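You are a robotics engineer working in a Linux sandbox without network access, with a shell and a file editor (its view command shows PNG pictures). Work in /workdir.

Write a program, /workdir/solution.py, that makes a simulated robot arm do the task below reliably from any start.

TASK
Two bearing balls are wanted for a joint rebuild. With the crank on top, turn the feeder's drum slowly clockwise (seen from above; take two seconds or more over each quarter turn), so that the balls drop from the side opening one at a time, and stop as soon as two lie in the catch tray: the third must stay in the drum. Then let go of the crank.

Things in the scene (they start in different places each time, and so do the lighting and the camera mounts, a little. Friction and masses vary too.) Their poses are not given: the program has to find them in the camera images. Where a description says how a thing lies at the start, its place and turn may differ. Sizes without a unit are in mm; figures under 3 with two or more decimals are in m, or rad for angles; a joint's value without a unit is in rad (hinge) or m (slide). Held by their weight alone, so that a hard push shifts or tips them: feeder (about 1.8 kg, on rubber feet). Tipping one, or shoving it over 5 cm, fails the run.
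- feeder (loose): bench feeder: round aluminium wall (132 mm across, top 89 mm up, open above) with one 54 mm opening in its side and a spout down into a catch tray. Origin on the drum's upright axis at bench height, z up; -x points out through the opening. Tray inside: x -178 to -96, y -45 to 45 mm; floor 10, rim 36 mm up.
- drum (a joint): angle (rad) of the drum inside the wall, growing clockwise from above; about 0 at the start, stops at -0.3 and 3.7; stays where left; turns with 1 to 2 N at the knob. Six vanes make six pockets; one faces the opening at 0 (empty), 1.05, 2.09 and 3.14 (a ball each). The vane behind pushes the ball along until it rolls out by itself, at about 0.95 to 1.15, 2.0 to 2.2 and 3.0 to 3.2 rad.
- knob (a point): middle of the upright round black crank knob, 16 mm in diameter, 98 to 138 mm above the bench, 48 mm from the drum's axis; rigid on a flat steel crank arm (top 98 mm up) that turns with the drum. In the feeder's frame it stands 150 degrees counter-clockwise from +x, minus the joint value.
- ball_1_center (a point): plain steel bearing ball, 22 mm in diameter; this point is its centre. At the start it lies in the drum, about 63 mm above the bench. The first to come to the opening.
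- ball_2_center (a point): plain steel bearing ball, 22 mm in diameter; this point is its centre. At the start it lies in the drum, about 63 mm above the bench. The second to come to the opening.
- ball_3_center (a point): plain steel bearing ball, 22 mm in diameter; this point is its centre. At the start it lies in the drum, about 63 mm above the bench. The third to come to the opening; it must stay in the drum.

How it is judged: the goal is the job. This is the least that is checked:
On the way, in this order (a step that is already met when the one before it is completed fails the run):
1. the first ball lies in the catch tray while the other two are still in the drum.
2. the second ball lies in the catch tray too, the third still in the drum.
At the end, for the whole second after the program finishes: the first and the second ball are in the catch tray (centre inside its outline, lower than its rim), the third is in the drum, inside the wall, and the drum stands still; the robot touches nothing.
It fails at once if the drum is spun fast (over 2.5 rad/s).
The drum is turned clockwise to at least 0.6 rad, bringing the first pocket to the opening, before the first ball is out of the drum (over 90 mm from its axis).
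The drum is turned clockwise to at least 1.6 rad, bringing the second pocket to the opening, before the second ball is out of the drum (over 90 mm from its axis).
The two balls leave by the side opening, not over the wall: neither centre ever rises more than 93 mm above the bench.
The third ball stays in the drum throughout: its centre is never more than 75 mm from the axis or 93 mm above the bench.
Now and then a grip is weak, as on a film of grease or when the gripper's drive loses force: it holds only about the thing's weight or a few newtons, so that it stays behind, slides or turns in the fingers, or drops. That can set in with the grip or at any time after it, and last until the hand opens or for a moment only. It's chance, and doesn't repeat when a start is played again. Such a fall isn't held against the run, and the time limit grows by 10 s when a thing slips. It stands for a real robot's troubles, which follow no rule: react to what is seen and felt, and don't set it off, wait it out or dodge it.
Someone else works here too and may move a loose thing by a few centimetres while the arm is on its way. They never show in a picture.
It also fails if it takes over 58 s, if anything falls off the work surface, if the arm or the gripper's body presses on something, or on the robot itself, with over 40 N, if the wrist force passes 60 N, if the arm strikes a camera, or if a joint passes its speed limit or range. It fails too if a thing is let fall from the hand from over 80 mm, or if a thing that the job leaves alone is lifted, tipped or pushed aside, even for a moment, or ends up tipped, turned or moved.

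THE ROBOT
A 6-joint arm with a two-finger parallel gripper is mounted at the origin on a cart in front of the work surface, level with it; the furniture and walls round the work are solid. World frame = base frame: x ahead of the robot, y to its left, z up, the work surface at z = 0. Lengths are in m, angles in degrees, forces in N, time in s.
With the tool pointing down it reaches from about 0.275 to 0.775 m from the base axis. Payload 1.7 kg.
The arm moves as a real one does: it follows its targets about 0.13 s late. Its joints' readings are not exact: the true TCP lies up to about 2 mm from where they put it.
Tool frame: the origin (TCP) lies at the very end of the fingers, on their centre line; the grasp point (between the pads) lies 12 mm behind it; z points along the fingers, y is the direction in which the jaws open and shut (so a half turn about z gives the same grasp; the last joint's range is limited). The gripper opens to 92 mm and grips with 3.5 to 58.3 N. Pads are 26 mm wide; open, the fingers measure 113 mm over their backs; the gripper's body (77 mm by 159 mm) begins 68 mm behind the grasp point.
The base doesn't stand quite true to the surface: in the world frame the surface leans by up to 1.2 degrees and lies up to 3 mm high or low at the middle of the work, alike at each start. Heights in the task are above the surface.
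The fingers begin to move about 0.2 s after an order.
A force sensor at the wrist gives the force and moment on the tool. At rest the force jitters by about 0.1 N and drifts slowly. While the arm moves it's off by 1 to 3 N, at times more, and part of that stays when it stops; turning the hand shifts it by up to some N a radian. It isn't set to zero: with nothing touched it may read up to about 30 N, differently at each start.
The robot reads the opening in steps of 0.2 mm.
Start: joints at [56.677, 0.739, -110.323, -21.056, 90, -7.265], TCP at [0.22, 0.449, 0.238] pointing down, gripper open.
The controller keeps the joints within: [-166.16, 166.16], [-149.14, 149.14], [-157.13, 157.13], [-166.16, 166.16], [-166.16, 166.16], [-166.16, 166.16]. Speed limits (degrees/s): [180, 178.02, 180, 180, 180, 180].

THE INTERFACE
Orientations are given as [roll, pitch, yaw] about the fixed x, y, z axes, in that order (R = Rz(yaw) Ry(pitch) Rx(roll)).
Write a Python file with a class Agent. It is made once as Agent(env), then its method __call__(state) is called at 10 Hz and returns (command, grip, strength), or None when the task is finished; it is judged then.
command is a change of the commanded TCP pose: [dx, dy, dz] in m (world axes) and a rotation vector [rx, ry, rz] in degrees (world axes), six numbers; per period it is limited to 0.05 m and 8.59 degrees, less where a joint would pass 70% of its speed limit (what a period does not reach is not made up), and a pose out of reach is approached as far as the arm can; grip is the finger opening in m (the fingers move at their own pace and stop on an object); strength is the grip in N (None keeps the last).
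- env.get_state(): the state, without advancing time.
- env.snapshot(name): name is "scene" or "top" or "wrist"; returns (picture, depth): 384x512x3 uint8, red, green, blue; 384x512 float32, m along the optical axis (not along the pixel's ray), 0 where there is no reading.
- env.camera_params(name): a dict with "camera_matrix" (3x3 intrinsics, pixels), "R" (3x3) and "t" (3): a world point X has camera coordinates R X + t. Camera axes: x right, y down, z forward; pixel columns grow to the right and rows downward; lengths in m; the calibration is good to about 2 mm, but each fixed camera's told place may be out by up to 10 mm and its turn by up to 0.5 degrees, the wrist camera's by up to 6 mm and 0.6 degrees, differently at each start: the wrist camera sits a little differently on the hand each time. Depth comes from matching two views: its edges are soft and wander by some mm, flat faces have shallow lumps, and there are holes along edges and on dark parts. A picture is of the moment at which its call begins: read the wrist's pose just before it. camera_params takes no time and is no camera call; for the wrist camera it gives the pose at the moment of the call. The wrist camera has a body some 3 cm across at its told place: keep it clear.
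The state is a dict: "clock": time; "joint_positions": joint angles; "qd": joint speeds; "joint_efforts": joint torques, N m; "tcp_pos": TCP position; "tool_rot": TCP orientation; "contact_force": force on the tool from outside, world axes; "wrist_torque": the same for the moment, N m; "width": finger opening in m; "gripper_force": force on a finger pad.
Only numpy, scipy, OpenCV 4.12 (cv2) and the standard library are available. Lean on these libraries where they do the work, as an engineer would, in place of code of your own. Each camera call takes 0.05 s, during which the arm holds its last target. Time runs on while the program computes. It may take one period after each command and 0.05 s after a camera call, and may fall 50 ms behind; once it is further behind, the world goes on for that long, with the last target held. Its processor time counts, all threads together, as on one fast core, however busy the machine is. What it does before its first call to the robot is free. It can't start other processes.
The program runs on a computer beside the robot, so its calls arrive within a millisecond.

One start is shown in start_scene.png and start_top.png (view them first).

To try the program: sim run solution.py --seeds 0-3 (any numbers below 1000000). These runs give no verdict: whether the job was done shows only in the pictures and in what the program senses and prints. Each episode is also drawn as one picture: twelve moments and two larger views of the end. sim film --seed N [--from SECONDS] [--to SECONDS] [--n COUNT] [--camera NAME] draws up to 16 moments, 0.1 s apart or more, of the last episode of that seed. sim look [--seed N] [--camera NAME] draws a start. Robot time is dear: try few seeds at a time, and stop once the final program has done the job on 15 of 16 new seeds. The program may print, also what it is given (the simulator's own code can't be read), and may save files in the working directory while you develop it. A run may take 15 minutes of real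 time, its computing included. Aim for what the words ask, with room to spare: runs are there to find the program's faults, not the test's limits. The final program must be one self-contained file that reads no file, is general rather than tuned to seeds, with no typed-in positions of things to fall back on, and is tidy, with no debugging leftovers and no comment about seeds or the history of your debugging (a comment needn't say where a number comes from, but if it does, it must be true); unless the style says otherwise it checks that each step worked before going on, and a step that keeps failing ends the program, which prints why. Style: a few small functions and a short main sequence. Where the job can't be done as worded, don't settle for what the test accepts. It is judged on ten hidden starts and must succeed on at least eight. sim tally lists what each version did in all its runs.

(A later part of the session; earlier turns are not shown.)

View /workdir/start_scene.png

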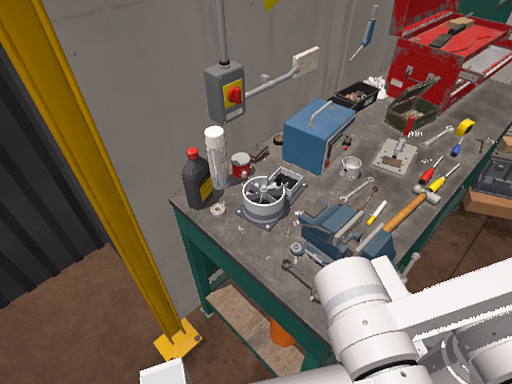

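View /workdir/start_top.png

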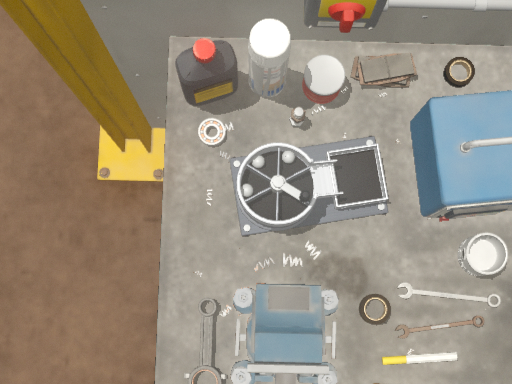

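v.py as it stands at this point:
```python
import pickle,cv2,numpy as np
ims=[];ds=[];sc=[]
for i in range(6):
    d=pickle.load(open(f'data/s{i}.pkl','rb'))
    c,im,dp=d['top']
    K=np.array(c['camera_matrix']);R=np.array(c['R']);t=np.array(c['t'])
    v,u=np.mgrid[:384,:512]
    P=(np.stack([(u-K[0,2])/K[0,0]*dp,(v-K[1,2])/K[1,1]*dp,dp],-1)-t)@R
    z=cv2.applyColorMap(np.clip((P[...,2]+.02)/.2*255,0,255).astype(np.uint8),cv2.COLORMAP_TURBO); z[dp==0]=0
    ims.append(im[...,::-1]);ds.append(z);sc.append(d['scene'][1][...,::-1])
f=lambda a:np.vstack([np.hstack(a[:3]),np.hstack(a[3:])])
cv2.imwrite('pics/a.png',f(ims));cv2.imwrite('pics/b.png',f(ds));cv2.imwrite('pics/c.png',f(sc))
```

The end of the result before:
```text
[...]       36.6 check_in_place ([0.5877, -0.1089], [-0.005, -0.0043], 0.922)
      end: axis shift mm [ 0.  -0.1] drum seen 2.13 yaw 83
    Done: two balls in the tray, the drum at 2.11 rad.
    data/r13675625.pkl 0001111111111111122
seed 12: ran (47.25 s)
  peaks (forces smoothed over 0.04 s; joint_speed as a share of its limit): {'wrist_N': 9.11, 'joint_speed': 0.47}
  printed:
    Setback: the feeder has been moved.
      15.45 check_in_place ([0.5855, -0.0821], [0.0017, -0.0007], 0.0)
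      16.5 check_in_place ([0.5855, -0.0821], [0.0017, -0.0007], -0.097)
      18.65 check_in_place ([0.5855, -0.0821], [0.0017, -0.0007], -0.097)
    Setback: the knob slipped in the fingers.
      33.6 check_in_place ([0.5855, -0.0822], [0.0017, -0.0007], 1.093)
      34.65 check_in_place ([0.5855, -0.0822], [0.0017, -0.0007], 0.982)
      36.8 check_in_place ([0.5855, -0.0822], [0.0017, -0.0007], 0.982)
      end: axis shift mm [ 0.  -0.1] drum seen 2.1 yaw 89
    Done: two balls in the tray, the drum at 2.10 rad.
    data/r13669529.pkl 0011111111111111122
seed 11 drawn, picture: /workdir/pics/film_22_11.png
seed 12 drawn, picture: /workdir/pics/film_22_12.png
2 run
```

```bash
cd /workdir; sed -n 1,60p solution.py; sed -n '/^# -* steps/,$p' solution.py; awk 'length>100' solution.py; sim run solution.py --seeds 100-107
```

```text
"""Crank the feeder's drum clockwise until two bearing balls lie in the catch tray.

The top camera finds the feeder and counts the balls; the wrist camera measures the drum's
axis and the knob. The hand turns with the crank, its jaws along the knob's path, so that
a pad pushes the knob and the drive does not depend on friction.
Angles are in rad; a bearing is counter-clockwise from the world's x axis.
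"""
from dataclasses import dataclass, field

import cv2
import numpy as np
from scipy import ndimage
from scipy.optimize import least_squares
from scipy.spatial.transform import Rotation

PERIOD = 0.1
TRIES = 4

# The feeder, in its own frame.
RIM_RADIUS, RIM_HEIGHT = 0.064, 0.089
KNOB_RADIUS, KNOB_WIDTH, KNOB_AT_ZERO = 0.048, 0.016, np.radians(150)
CRANK_HEIGHT, KNOB_HEIGHT = 0.098, 0.138
TRAY_X, TRAY_HALF, TRAY_HEIGHT = -0.137, np.array([0.041, 0.045]), 0.030
BALL_RADIUS = 0.011

# The hand.
TRAVEL_HEIGHT, HOVER_HEIGHT, READY_HEIGHT, GRIP_HEIGHT = 0.24, 0.18, 0.154, 0.112
OPEN = 0.044
STRENGTH = 4.0                    # light, so that the knob slides before the feeder does
MAX_FORCE = 14.0
GIVE, MAX_GIVE = 4e-5, 0.004      # m per N and period, and m in all, that the hand yields
FORCE_NOISE = 1.5

# Drum angles and rates; a quarter turn in two seconds would be 0.79 rad/s.
TURN_RATE, CREEP_RATE = 0.35, 0.2
SURVEY_ANGLES = (2.2, 1.1, 0.0)   # the knob's way, backwards
WATCH_FROM = 1.8                  # shortly before the second ball rolls out
TURN_LIMIT = 2.6                  # well before the third does

PIXEL = 0.001                     # of the plan views


class JobFailed(Exception):
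    """The job cannot be finished; the message says why."""


class StepFailed(JobFailed):
    """A step did not work, but another try may."""


@dataclass
class Feeder:
    """What is known of the feeder's pose."""
    axis: np.ndarray              # x, y of the drum's axis
    yaw: float                    # bearing of the feeder's +x
    turned: float = 0.0           # the drum's angle
    bench: float = 0.0            # z of the bench at the axis
    slope: np.ndarray = field(default_factory=lambda: np.zeros(2))
    camera_error: np.ndarray = field(default_factory=lambda: np.zeros(2))   # in the hand's frame

# ---------------------------------------------------------------- steps

def survey(arm, feeder):
    """Measure the drum from three turns of the hand.

    The wrist camera's mounting error turns with the hand and the axis does not, which
    tells the two apart; a poor fit means that the feeder was moved meanwhile.
    """
    terms, views = [], []
    for turned in SURVEY_ANGLES:
        yield from arm.move(*feeder.hand_pose(turned, HOVER_HEIGHT))
        axis, bench, slope, _ = look_at_drum(arm.env, feeder.axis)
        if not views:
            feeder.axis = axis
            feeder.yaw, _ = look_at_tray(arm.env, feeder, play=25)
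        terms.append(np.c_[np.eye(2), spin(arm.yaw)])
        views.append((axis, bench, slope))
    axes, benches, slopes = zip(*views)
    fit, misfit, _, _ = np.linalg.lstsq(np.vstack(terms), np.hstack(axes))
    if np.sqrt(misfit[0]) > 0.003:
        feeder.axis = axes[-1]
        raise StepFailed("the feeder moved while it was measured")
    feeder.axis, feeder.camera_error = fit[:2], fit[2:]
    feeder.bench, feeder.slope = np.mean(benches), np.mean(slopes, axis=0)


def check_in_place(arm, feeder):
    """Make sure that the feeder is where it was measured; returns the crank's bearing."""
    axis, _, _, bearing = look_at_drum(arm.env, feeder.axis)
    axis -= spin(arm.yaw) @ feeder.camera_error
    if np.linalg.norm(axis - feeder.axis) > 0.004:
        feeder.axis = axis
        raise StepFailed("the feeder has been moved")
    return bearing


def grip_knob(arm, feeder):
    """Come down round the knob, looking on the way, and close the jaws slowly."""
    yield from arm.move(*feeder.hand_pose(feeder.turned, HOVER_HEIGHT))
    bearing = check_in_place(arm, feeder)
    if bearing is None:
        raise StepFailed("the wrist camera does not show the crank")
    feeder.turned += wrap(feeder.yaw + KNOB_AT_ZERO - bearing - feeder.turned)
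    yield from arm.move(*feeder.hand_pose(feeder.turned, READY_HEIGHT), speed=0.05)
    check_in_place(arm, feeder)
    yield from arm.move(*feeder.hand_pose(feeder.turned, GRIP_HEIGHT), speed=0.025, guarded=True)
    check_in_place(arm, feeder)
    yield from arm.set_jaws(KNOB_WIDTH - 0.008, speed=0.03)
    if not arm.holds_knob():
        raise StepFailed("the knob is not between the fingers")


def turn_drum(arm, feeder):
    """Crank until the top camera shows two balls in the tray.

    The hand yields along the crank and upright, so as not to load the loose feeder.
    """
    at_rest, rate, give = arm.state["contact_force"], 0.0, np.zeros(3)
    while feeder.turned < TURN_LIMIT:
        watching = feeder.turned > WATCH_FROM
        if watching and look_at_tray(arm.env, feeder, play=1)[1] >= 2:
            return
        rate = min(rate + 0.05, CREEP_RATE if watching else TURN_RATE)
        feeder.turned += rate * PERIOD
        position, yaw = feeder.hand_pose(feeder.turned, GRIP_HEIGHT)
        yield from arm.step(position + np.r_[spin(yaw) @ give[:2], give[2]], yaw)
        if not arm.holds_knob():
            raise StepFailed("the knob slipped in the fingers")
        load = arm.checked_force(at_rest) * [1, 0, 1]
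        load -= np.clip(load, -FORCE_NOISE, FORCE_NOISE)
        give = np.clip(give + GIVE * load, -MAX_GIVE, MAX_GIVE)


def let_go(arm, feeder):
    """Come to rest, open the hand and rise clear of the knob."""
    if arm.opening < OPEN:
        yield from arm.wait(0.3)
        yield from arm.set_jaws(OPEN, speed=0.06)
    yield from arm.move(np.r_[arm.position[:2], feeder.bench + HOVER_HEIGHT], arm.yaw, speed=0.08)


def check_tray(env, feeder):
    """Make sure of two balls in the tray; with fewer, another try helps if the drum may go on."""
    _, balls = look_at_tray(env, feeder, play=1)
    if balls != 2:
        failure = StepFailed if balls < 2 and feeder.turned < TURN_LIMIT else JobFailed
        raise failure(f"the tray shows {balls} balls with the drum at {feeder.turned:.2f} rad")


def dispense(arm):
    """The main sequence."""
    feeder = find_feeder(arm.env)
    yield from arm.move(*feeder.hand_pose(SURVEY_ANGLES[0], TRAVEL_HEIGHT))
    for _ in range(TRIES):
        try:
            yield from survey(arm, feeder)
            yield from grip_knob(arm, feeder)
            yield from turn_drum(arm, feeder)
            yield from let_go(arm, feeder)
            check_tray(arm.env, feeder)
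            print(f"Done: two balls in the tray, the drum at {feeder.turned:.2f} rad.")
            return
        except StepFailed as failure:
            print(f"Setback: {failure}.")
            yield from let_go(arm, feeder)
    raise JobFailed(f"no success in {TRIES} tries")


class Agent:
    def __init__(self, env):
        self.arm = Arm(env)
        self.steps = dispense(self.arm)

    def __call__(self, state):
        self.arm.state = state
        try:
            return next(self.steps, None)
        except JobFailed as failure:
            print(f"Giving up: {failure}.")
            return None
seed 100: ran (24.55 s)
  peaks (forces smoothed over 0.04 s; joint_speed as a share of its limit): {'wrist_N': 7.93, 'joint_speed': 0.44}
  printed:
    Done: two balls in the tray, the drum at 2.11 rad.
seed 101: ran (24.2 s)
  peaks (forces smoothed over 0.04 s; joint_speed as a share of its limit): {'wrist_N': 7.66, 'joint_speed': 0.45}
  printed:
    Done: two balls in the tray, the drum at 2.02 rad.
seed 102: ran (23.85 s)
  peaks (forces smoothed over 0.04 s; joint_speed as a share of its limit): {'wrist_N': 7.52, 'joint_speed': 0.45}
  printed:
    Done: two balls in the tray, the drum at 2.03 rad.
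seed 103: ran (23.3 s)
  peaks (forces smoothed over 0.04 s; joint_speed as a share of its limit): {'wrist_N': 7.68, 'joint_speed': 0.46}
  printed:
    Done: two balls in the tray, the drum at 2.01 rad.
seed 104: ran (24.1 s)
  peaks (forces smoothed over 0.04 s; joint_speed as a share of its limit): {'wrist_N': 8.23, 'joint_speed': 0.45}
  printed:
    Done: two balls in the tray, the drum at 2.11 rad.
seed 105: ran (25.1 s)
  peaks (forces smoothed over 0.04 s; joint_speed as a share of its limit): {'wrist_N': 8.3, 'joint_speed': 0.46}
  printed:
    Done: two balls in the tray, the drum at 2.17 rad.
seed 106: ran (24.3 s)
  peaks (forces smoothed over 0.04 s; joint_speed as a share of its limit): {'wrist_N': 8.07, 'joint_speed': 0.44}
  printed:
    Done: two balls in the tray, the drum at 2.06 rad.
seed 107: ran (22.6 s)
  peaks (forces smoothed over 0.04 s; joint_speed as a share of its limit): {'wrist_N': 7.7, 'joint_speed': 0.44}
  printed:
    Done: two balls in the tray, the drum at 1.83 rad.
seed 100 drawn, picture: /workdir/pics/film_30_100.png
seed 101 drawn, picture: /workdir/pics/film_30_101.png
seed 102 drawn, picture: /workdir/pics/film_30_102.png
seed 103 drawn, picture: /workdir/pics/film_30_103.png
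seed 104 drawn, picture: /workdir/pics/film_30_104.png
seed 105 drawn, picture: /workdir/pics/film_30_105.png
seed 106 drawn, picture: /workdir/pics/film_30_106.png
seed 107 drawn, picture: /workdir/pics/film_30_107.png
8 run
```

View /workdir/pics/film_30_107.png

```bash
cd /workdir; cat > ends.py <<'E'
import cv2,sys,numpy as np
ims=[]
for f in sys.argv[1:]:
    im=cv2.imread(f)[675:]; im=np.hstack([im[:330,130:470],im[80:410,780:1120]]); cv2.putText(im,f[-7:-4],(5,320),0,.8,(0,255,255),2); ims.append(im)
while len(ims)%2: ims.append(ims[0]*0)
cv2.imwrite('pics/a.png',np.vstack([np.hstack(ims[i:i+2]) for i in range(0,len(ims),2)]))
E
python3 ends.py pics/film_30_10?.png; sim film --seed 107 --from 13 --to 21 --n 16 --camera wrist
```

View /workdir/pics/a.png

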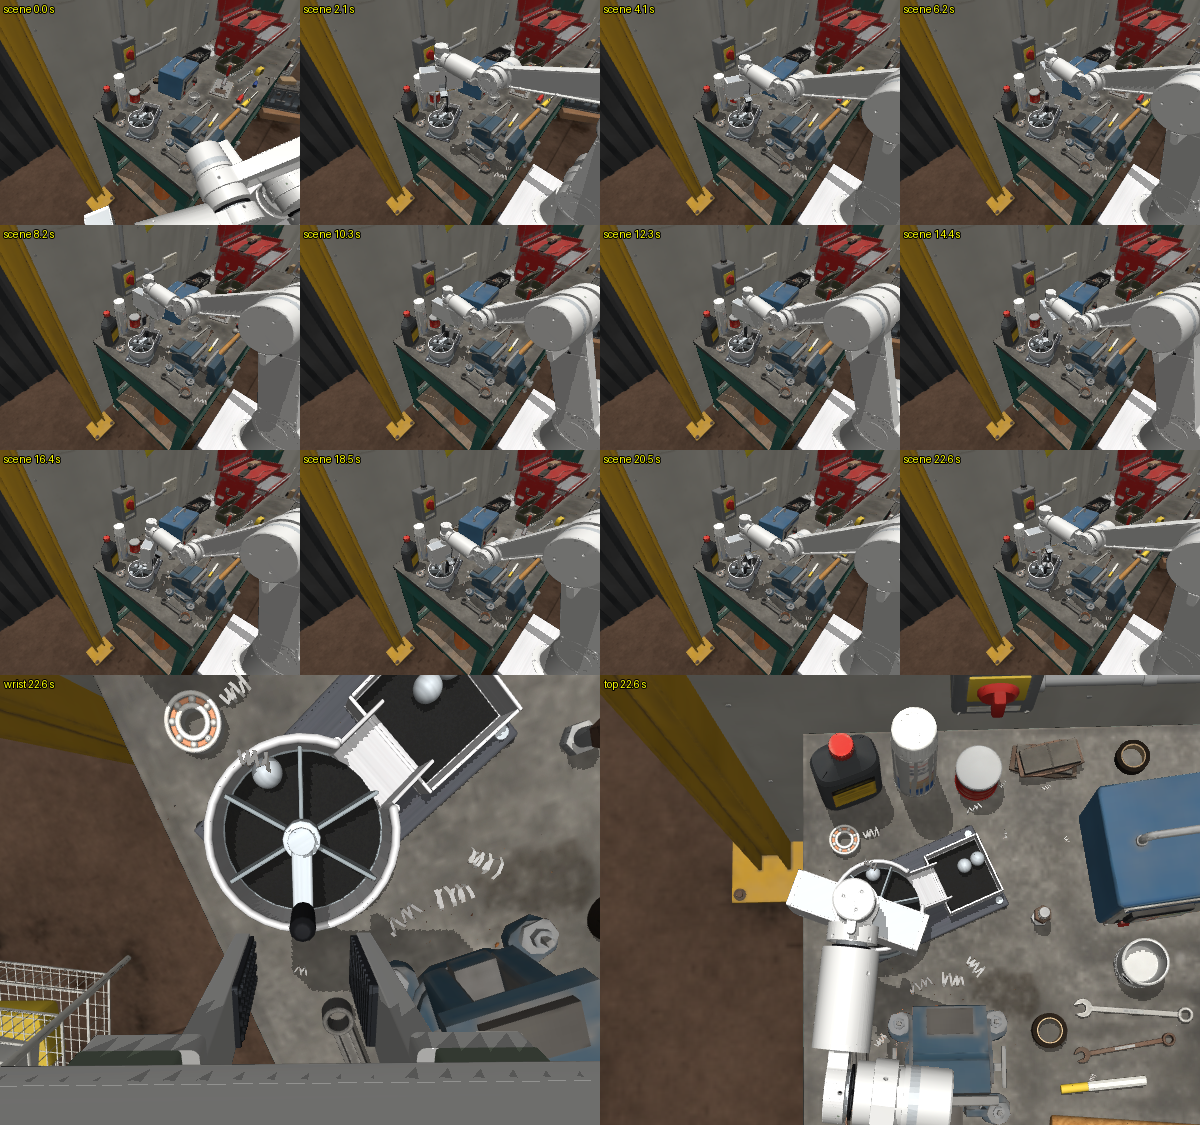

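```text
picture: /workdir/pics/part_0_107.png
```

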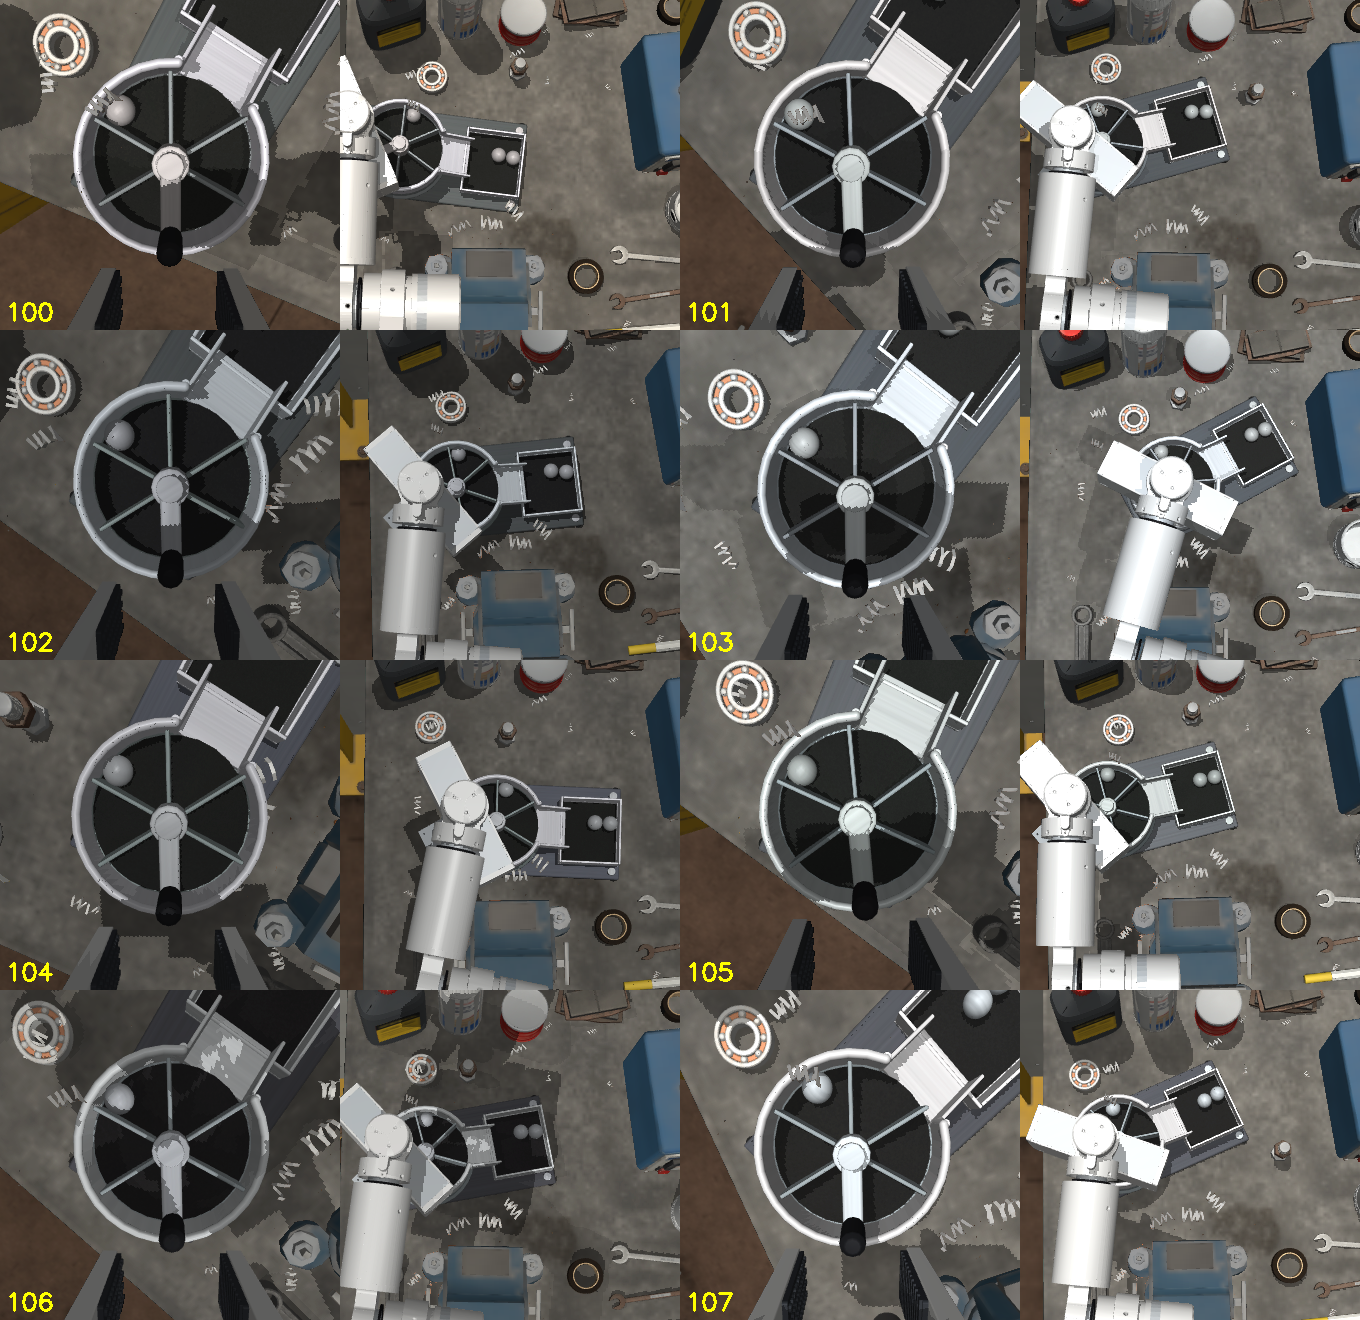

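View /workdir/pics/part_0_107.png

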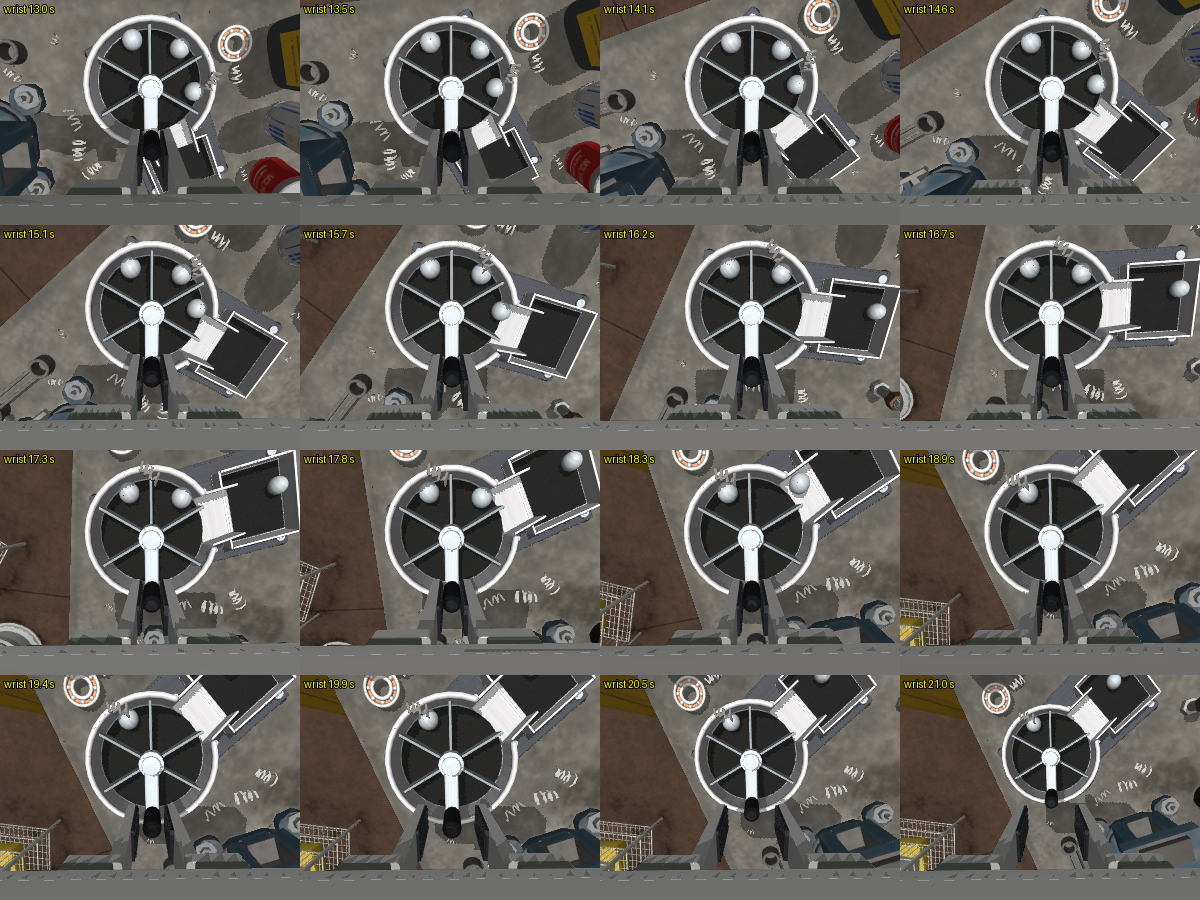

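```bash
cd /workdir; sim film --seed 103 --from 12.5 --to 20 --n 16 --camera wrist; sim film --seed 107 --from 17.3 --to 18.8 --n 16 --camera wrist; ls pics
```

```text
picture: /workdir/pics/part_1_103.png
picture: /workdir/pics/part_2_107.png
a.png
b.png
c.png
film_10_0.png
film_10_1.png
film_14_0.png
film_14_2.png
film_14_3.png
film_14_4.png
film_20_10.png
film_20_5.png
film_20_6.png
film_20_7.png
film_20_8.png
film_20_9.png
film_22_11.png
film_22_12.png
film_30_100.png
film_30_101.png
film_30_102.png
film_30_103.png
film_30_104.png
film_30_105.png
film_30_106.png
film_30_107.png
film_8_0.png
film_8_1.png
part_0_107.png
part_1_103.png
part_2_107.png
w0.png
w1.png
```

View /workdir/pics/part_1_103.png

View /workdir/pics/part_2_107.png

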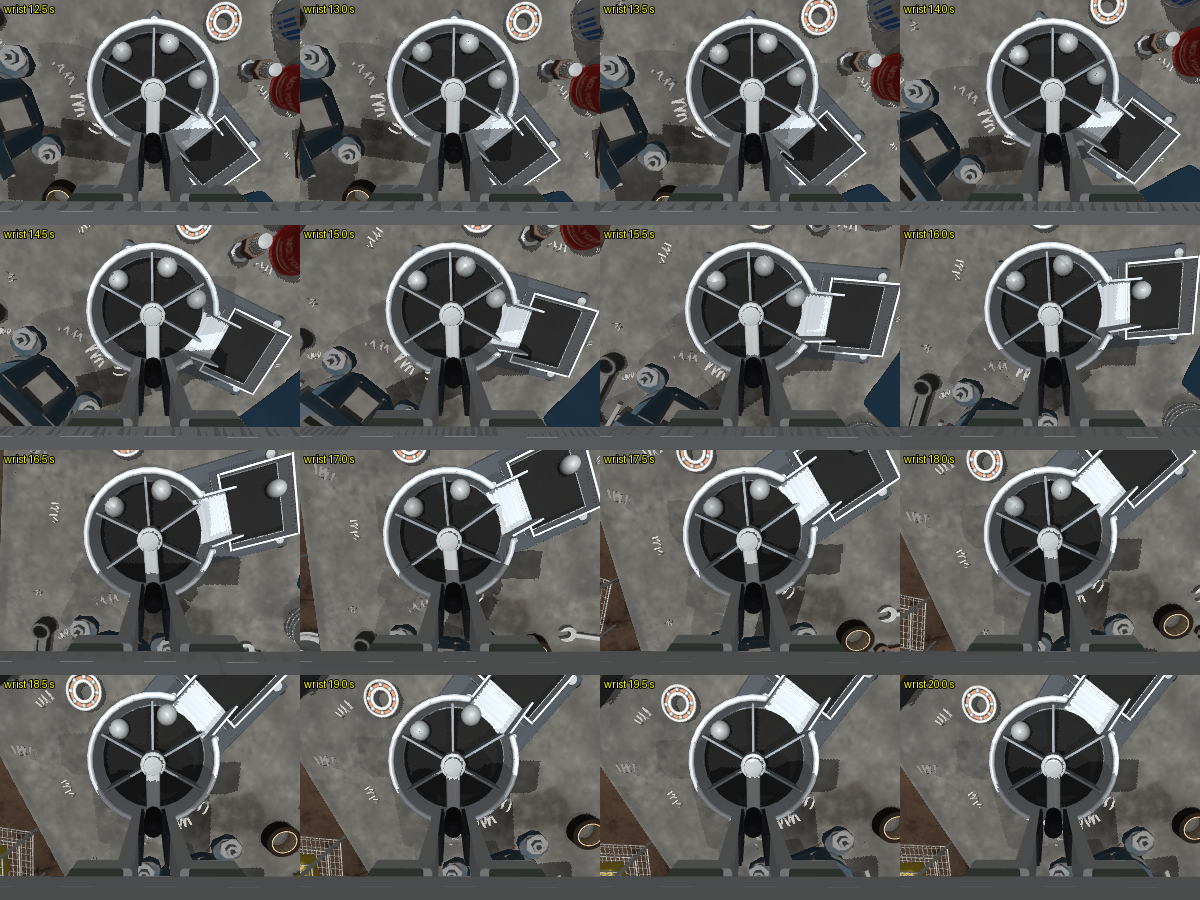

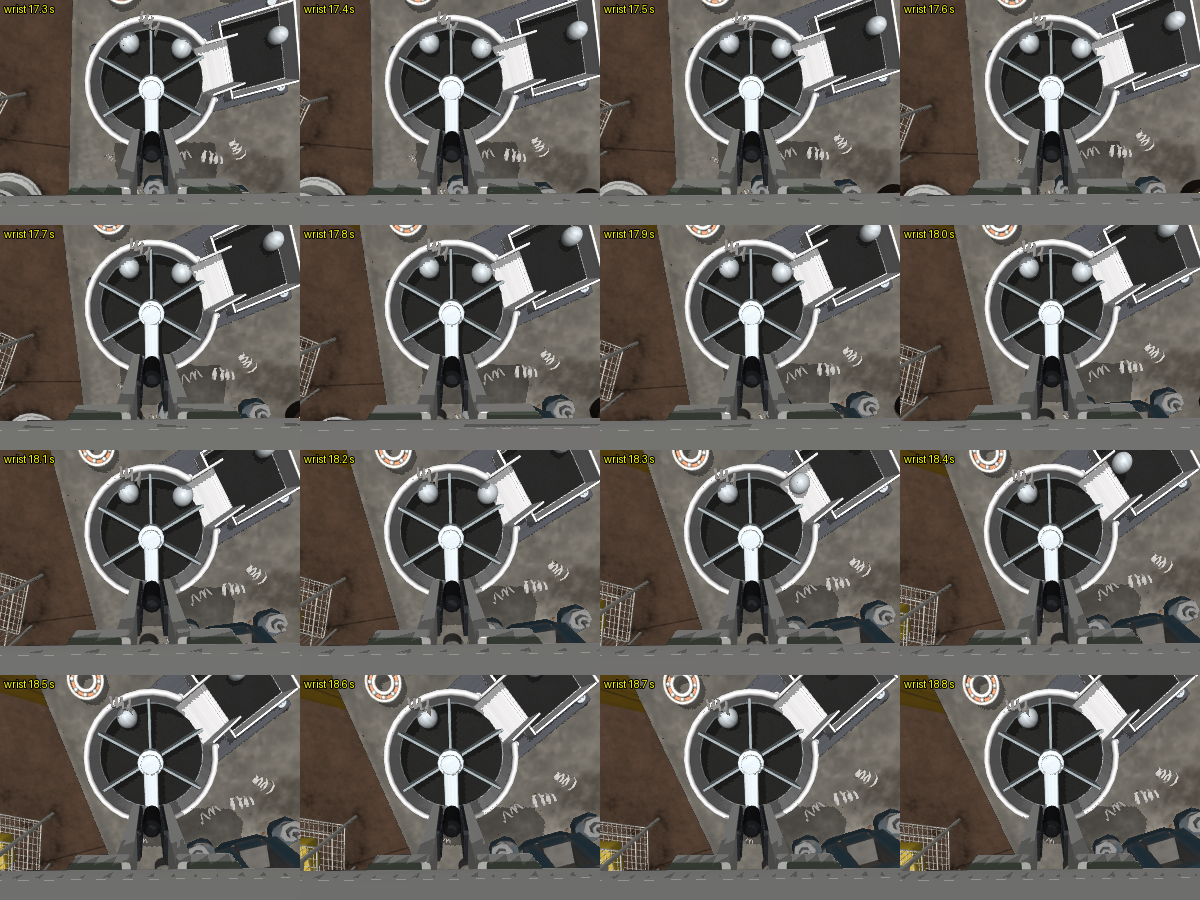

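```bash
cd /workdir; python3 - <<'E'
s=open('solution.py').read()
def rep(a,b):
    global s
    assert s.count(a)==1,a
    s=s.replace(a,b)
rep("TURN_RATE, CREEP_RATE = 0.35, 0.2","TURN_RATE, CREEP_RATE = 0.5, 0.2")
rep("""SURVEY_ANGLES = (2.2, 1.1, 0.0)   # the knob's way, backwards
WATCH_FROM = 1.8                  # shortly before the second ball rolls out
TURN_LIMIT = 2.6                  # well before the third does
""","""WATCH_FROM = 1.8                  # about the earliest that the second ball reaches the tray
TURN_LIMIT = 2.4                  # short of where the third can roll out
CLEAR_VIEW = 2.2                  # over the knob's place here, the hand does not hide the tray
""")
rep("for turned in SURVEY_ANGLES:","for turned in np.linspace(CLEAR_VIEW, 0, 3):")
rep("hand_pose(SURVEY_ANGLES[0], TRAVEL_HEIGHT)","hand_pose(CLEAR_VIEW, TRAVEL_HEIGHT)")
rep("def check_tray(env, feeder):","def check_tray(arm, feeder):")
rep("    _, balls = look_at_tray(env, feeder, play=1)\n","    yield from arm.move(*feeder.hand_pose(CLEAR_VIEW, HOVER_HEIGHT))\n    _, balls = look_at_tray(arm.env, feeder, play=1)\n")
rep("            check_tray(arm.env, feeder)","            yield from check_tray(arm, feeder)")
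open('solution.py','w').write(s)
E
sim run solution.py --seeds 107 ; sim film --seed 107 --from 16.0 --to 17.5 --n 16 --camera wrist;  sim run solution.py --seeds 200-207
```

```text
seed 107: ran (22.05 s)
  peaks (forces smoothed over 0.04 s; joint_speed as a share of its limit): {'wrist_N': 7.74, 'joint_speed': 0.44}
  printed:
    Done: two balls in the tray, the drum at 1.83 rad.
seed 107 drawn, picture: /workdir/pics/film_31_107.png
1 run
picture: /workdir/pics/part_3_107.png
seed 200: ran (22.75 s)
  peaks (forces smoothed over 0.04 s; joint_speed as a share of its limit): {'wrist_N': 7.25, 'joint_speed': 0.44}
  printed:
    Done: two balls in the tray, the drum at 2.01 rad.
seed 201: ran (24.2 s)
  peaks (forces smoothed over 0.04 s; joint_speed as a share of its limit): {'wrist_N': 8.87, 'joint_speed': 0.44}
  printed:
    Done: two balls in the tray, the drum at 2.09 rad.
seed 202: ran (23.95 s)
  peaks (forces smoothed over 0.04 s; joint_speed as a share of its limit): {'wrist_N': 8.43, 'joint_speed': 0.45}
  printed:
    Done: two balls in the tray, the drum at 2.10 rad.
seed 203: ran (23.5 s)
  peaks (forces smoothed over 0.04 s; joint_speed as a share of its limit): {'wrist_N': 8.58, 'joint_speed': 0.46}
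  printed:
    Done: two balls in the tray, the drum at 2.12 rad.
seed 204: ran (23.95 s)
  peaks (forces smoothed over 0.04 s; joint_speed as a share of its limit): {'wrist_N': 8.82, 'joint_speed': 0.43}
  printed:
    Done: two balls in the tray, the drum at 2.07 rad.
seed 205: ran (23.65 s)
  peaks (forces smoothed over 0.04 s; joint_speed as a share of its limit): {'wrist_N': 8.85, 'joint_speed': 0.43}
  printed:
    Done: two balls in the tray, the drum at 2.11 rad.
seed 206: ran (22.25 s)
  peaks (forces smoothed over 0.04 s; joint_speed as a share of its limit): {'wrist_N': 8.37, 'joint_speed': 0.45}
  printed:
    Done: two balls in the tray, the drum at 1.86 rad.
seed 207: ran (23.15 s)
  peaks (forces smoothed over 0.04 s; joint_speed as a share of its limit): {'wrist_N': 7.61, 'joint_speed': 0.44}
  printed:
    Done: two balls in the tray, the drum at 2.02 rad.
seed 200 drawn, picture: /workdir/pics/film_39_200.png
seed 201 drawn, picture: /workdir/pics/film_39_201.png
seed 202 drawn, picture: /workdir/pics/film_39_202.png
seed 203 drawn, picture: /workdir/pics/film_39_203.png
seed 204 drawn, picture: /workdir/pics/film_39_204.png
seed 205 drawn, picture: /workdir/pics/film_39_205.png
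seed 206 drawn, picture: /workdir/pics/film_39_206.png
seed 207 drawn, picture: /workdir/pics/film_39_207.png
8 run
```

```bash
cd /workdir; python3 ends.py pics/film_39_20?.png; sim film --seed 206 --from 14 --to 17.75 --n 16 --camera wrist
```

View /workdir/pics/a.png

View /workdir/pics/part_3_107.png

View /workdir/pics/part_4_206.png

```text
picture: /workdir/pics/part_4_206.png
```

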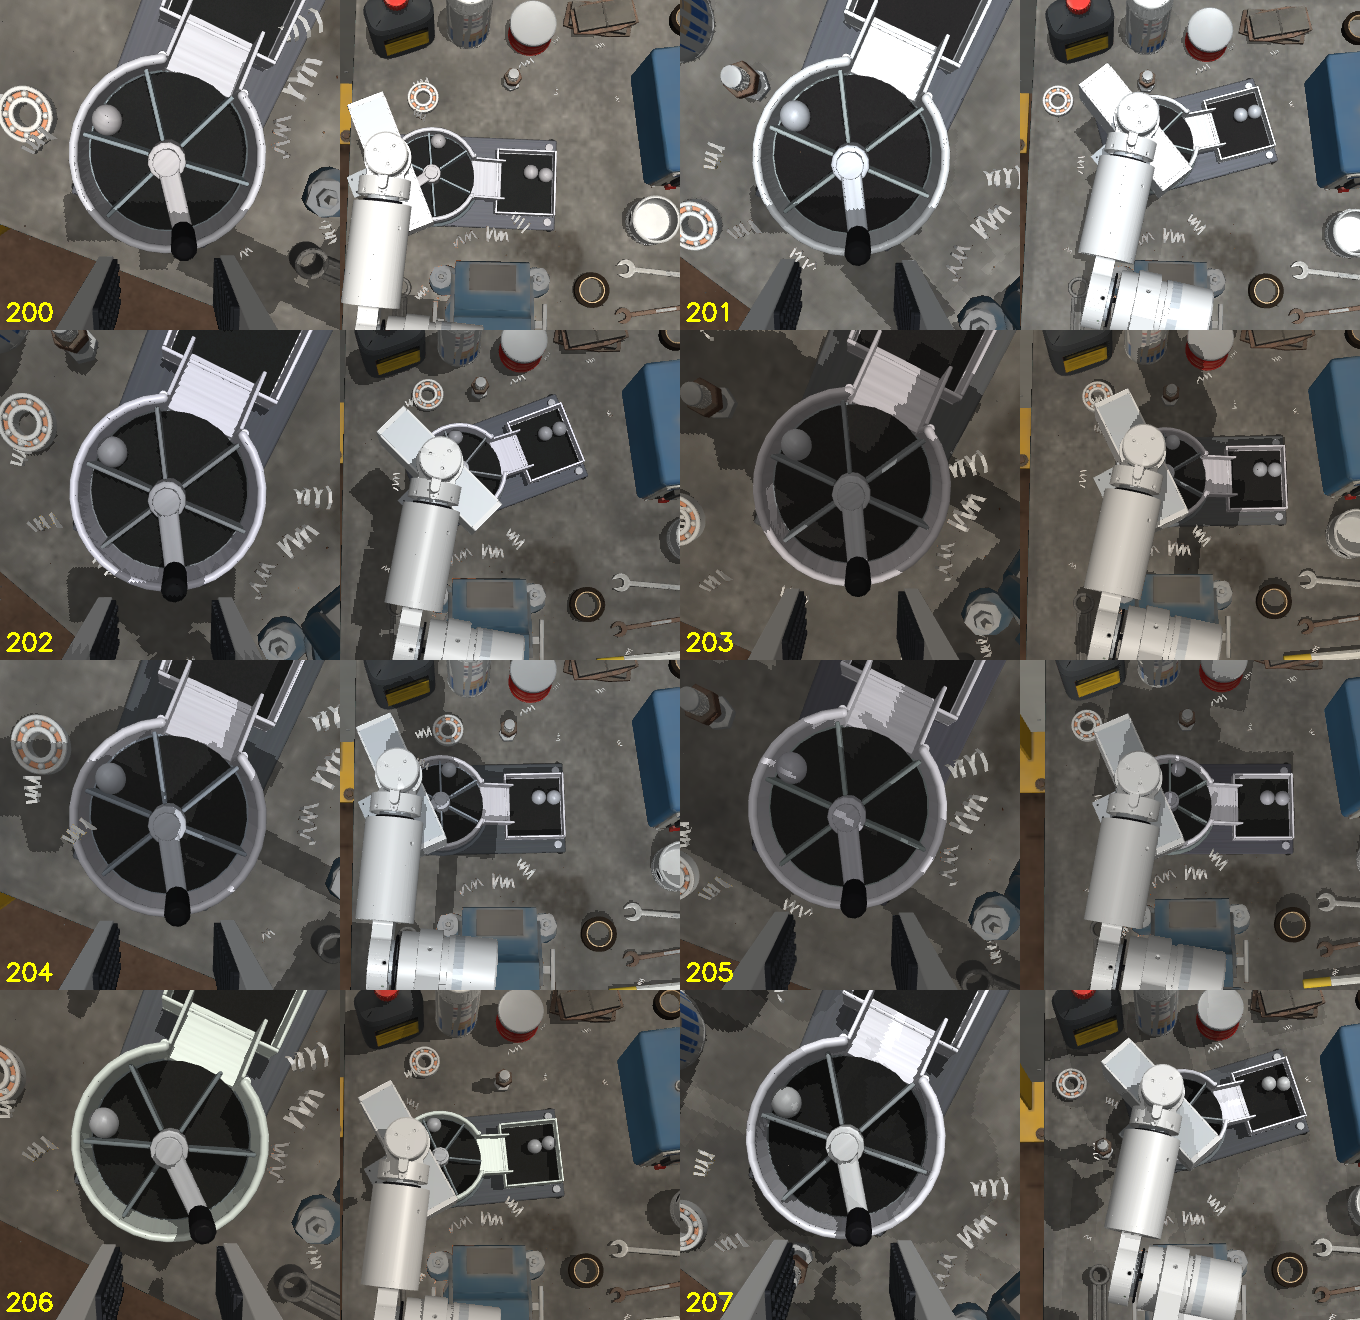

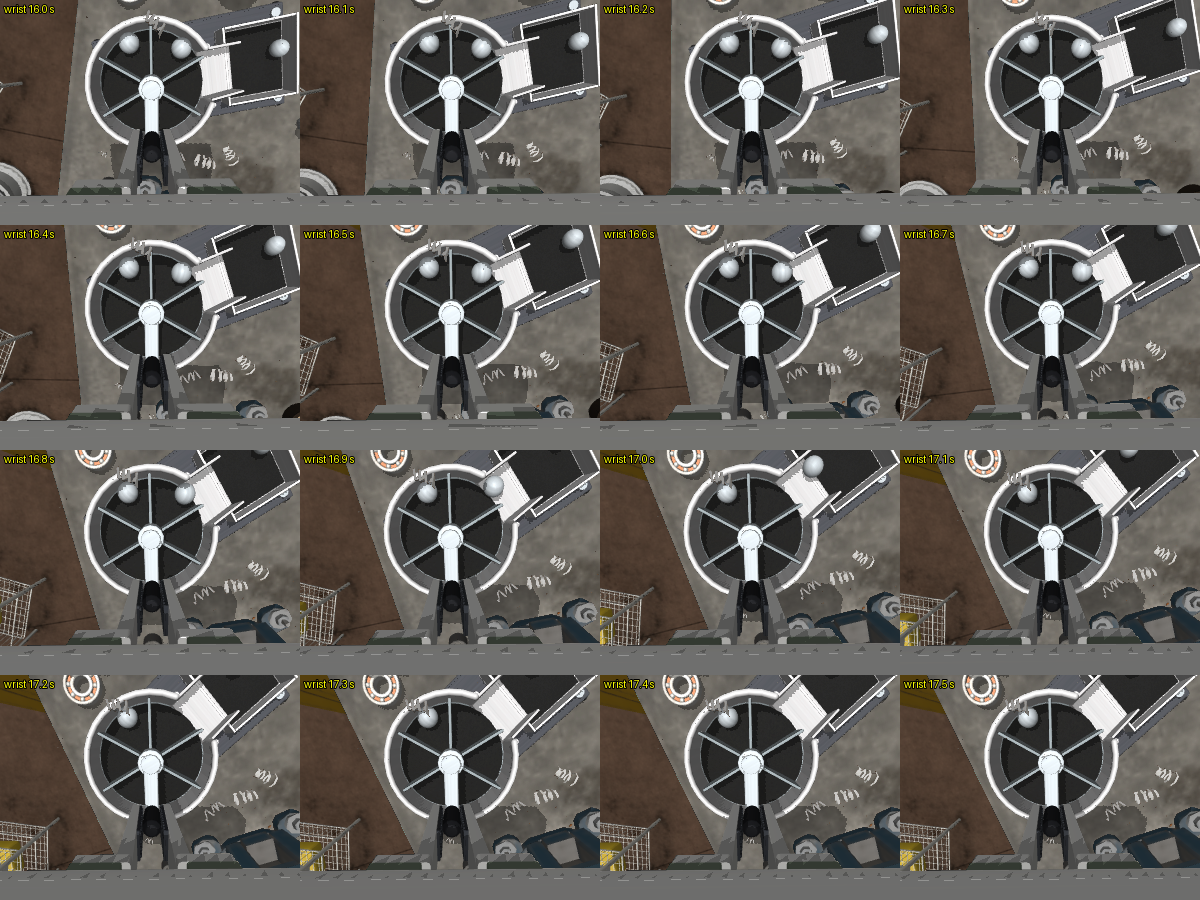

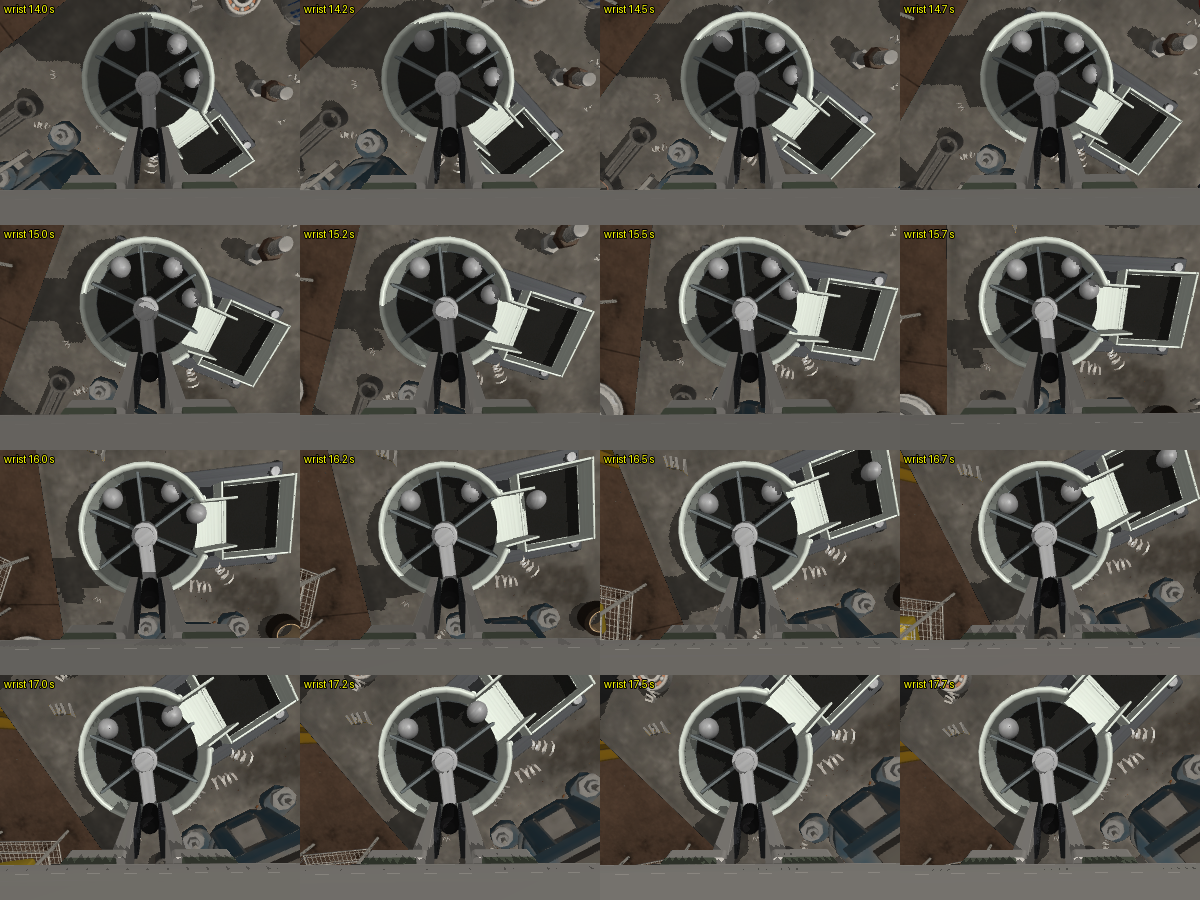

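```bash
cd /workdir; sim run solution.py --seeds 208-215 > out.txt; grep -v drawn out.txt; python3 ends.py $(grep drawn out.txt | awk '{print $NF}'); sim tally
```

View /workdir/pics/a.png

```text
seed 208: ran (22.85 s)
  peaks (forces smoothed over 0.04 s; joint_speed as a share of its limit): {'wrist_N': 7.29, 'joint_speed': 0.47}
  printed:
    Done: two balls in the tray, the drum at 1.98 rad.
seed 209: ran (24.0 s)
  peaks (forces smoothed over 0.04 s; joint_speed as a share of its limit): {'wrist_N': 8.53, 'joint_speed': 0.44}
  printed:
    Done: two balls in the tray, the drum at 2.09 rad.
seed 210: ran (23.3 s)
  peaks (forces smoothed over 0.04 s; joint_speed as a share of its limit): {'wrist_N': 8.54, 'joint_speed': 0.45}
  printed:
    Done: two balls in the tray, the drum at 2.10 rad.
seed 211: ran (22.4 s)
  peaks (forces smoothed over 0.04 s; joint_speed as a share of its limit): {'wrist_N': 7.46, 'joint_speed': 0.44}
  printed:
    Done: two balls in the tray, the drum at 2.01 rad.
seed 212: ran (22.6 s)
  peaks (forces smoothed over 0.04 s; joint_speed as a share of its limit): {'wrist_N': 7.85, 'joint_speed': 0.45}
  printed:
    Done: two balls in the tray, the drum at 1.99 rad.
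seed 213: ran (23.85 s)
  peaks (forces smoothed over 0.04 s; joint_speed as a share of its limit): {'wrist_N': 8.23, 'joint_speed': 0.45}
  printed:
    Done: two balls in the tray, the drum at 2.13 rad.
seed 214: ran (23.45 s)
  peaks (forces smoothed over 0.04 s; joint_speed as a share of its limit): {'wrist_N': 8.95, 'joint_speed': 0.46}
  printed:
    Done: two balls in the tray, the drum at 2.11 rad.
seed 215: ran (23.25 s)
  peaks (forces smoothed over 0.04 s; joint_speed as a share of its limit): {'wrist_N': 8.3, 'joint_speed': 0.44}
  printed:
    Done: two balls in the tray, the drum at 2.04 rad.
8 run
version 1, cap.py: 6 runs, on seeds 0-5; peak wrist force 0 N, highest fall 0 mm, largest shift of a thing to be left alone 0 mm
version 2, cap2.py: 2 runs, on seeds 0-1; peak wrist force 1 N, highest fall 0 mm, largest shift of a thing to be left alone 0 mm
version 3, dbg.py: 2 runs, on seeds 0-1; peak wrist force 11 N, highest fall 24 mm, largest shift of a thing to be left alone 0 mm
version 4, dbg.py: 4 runs, on seeds 0,2-4; peak wrist force 10 N, highest fall 16 mm, largest shift of a thing to be left alone 0 mm
version 5, dbg.py: 6 runs, on seeds 5-10; peak wrist force 9 N, highest fall 26 mm, largest shift of a thing to be left alone 0 mm
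version 6, dbg2.py: 2 runs, on seeds 11-12; peak wrist force 9 N, highest fall 22 mm, largest shift of a thing to be left alone 0 mm
version 7, solution.py: 8 runs, on seeds 100-107; peak wrist force 8 N, highest fall 27 mm, largest shift of a thing to be left alone 0 mm
version 8, solution.py as it stands: 17 runs, on seeds 107,200-215; peak wrist force 9 N, highest fall 19 mm, largest shift of a thing to be left alone 0 mm
```

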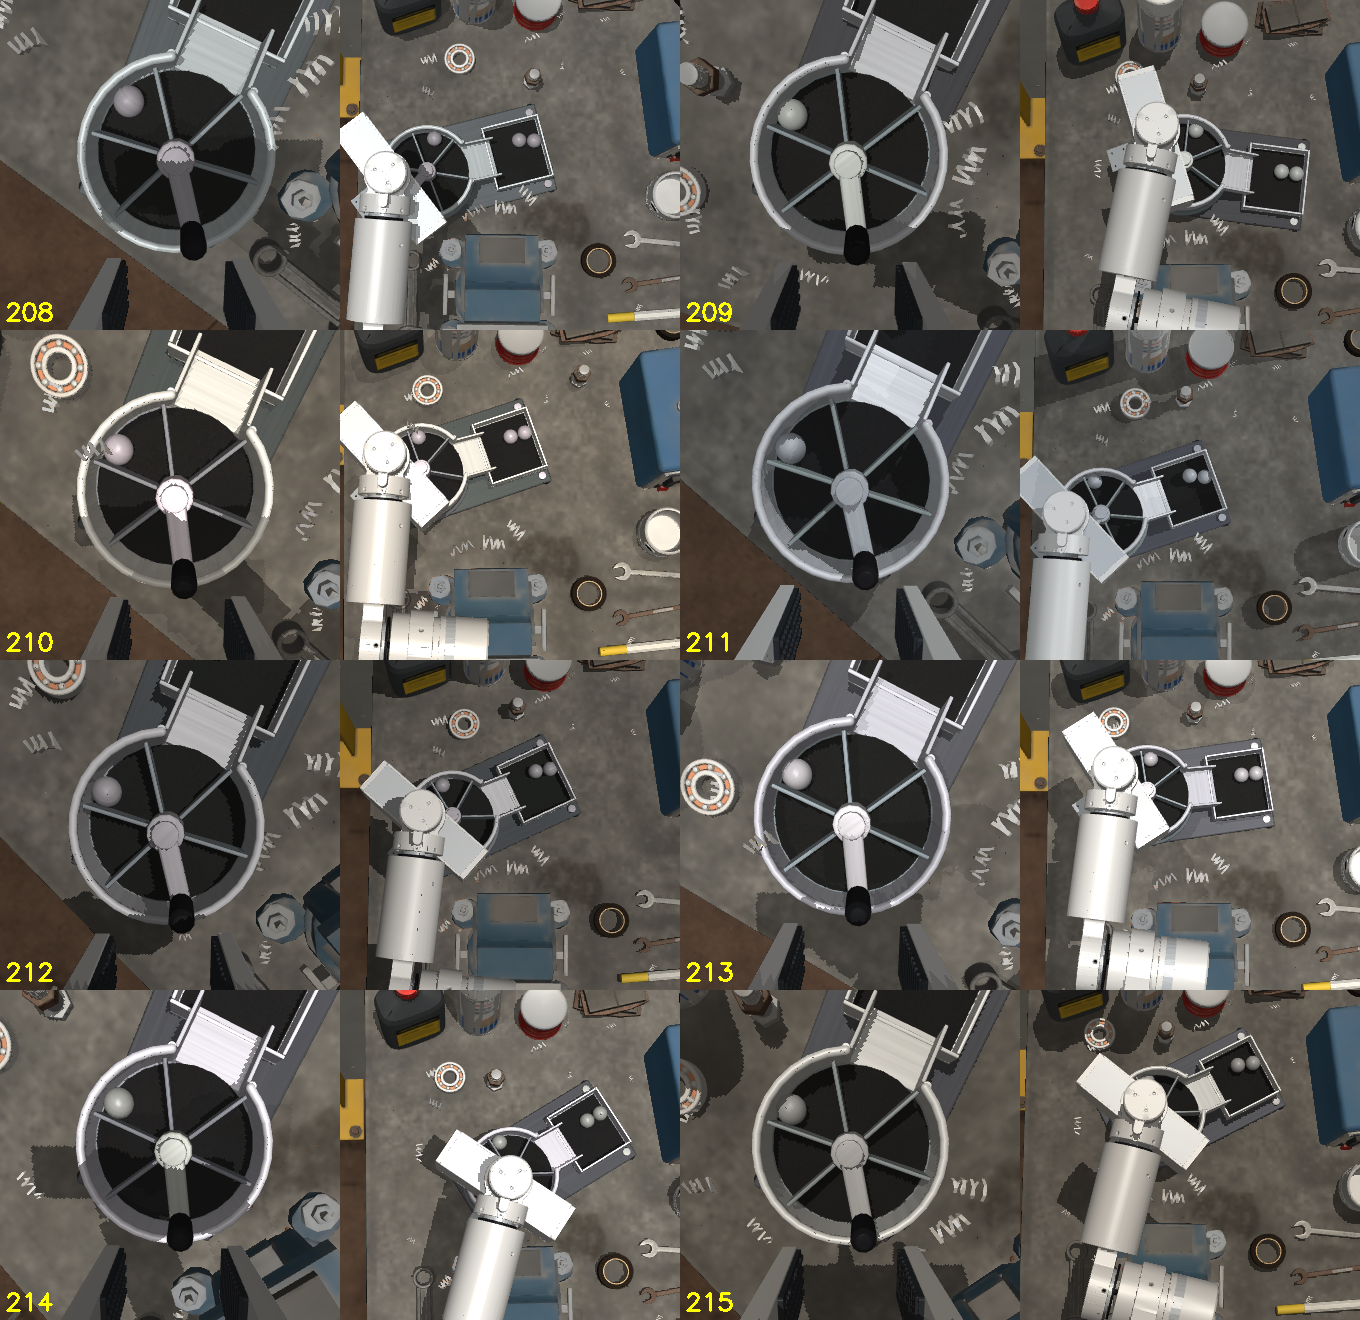

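```bash
cd /workdir; rm -rf cap.py cap2.py dbg.py dbg2.py hook.txt inj.txt v.py v2.py v3.py t1.py t2.py t3.py p.py ends.py out.txt data __pycache__; ls; wc -l solution.py
```

```text
pics
solution.py
start_scene.png
start_top.png
392 solution.py
```

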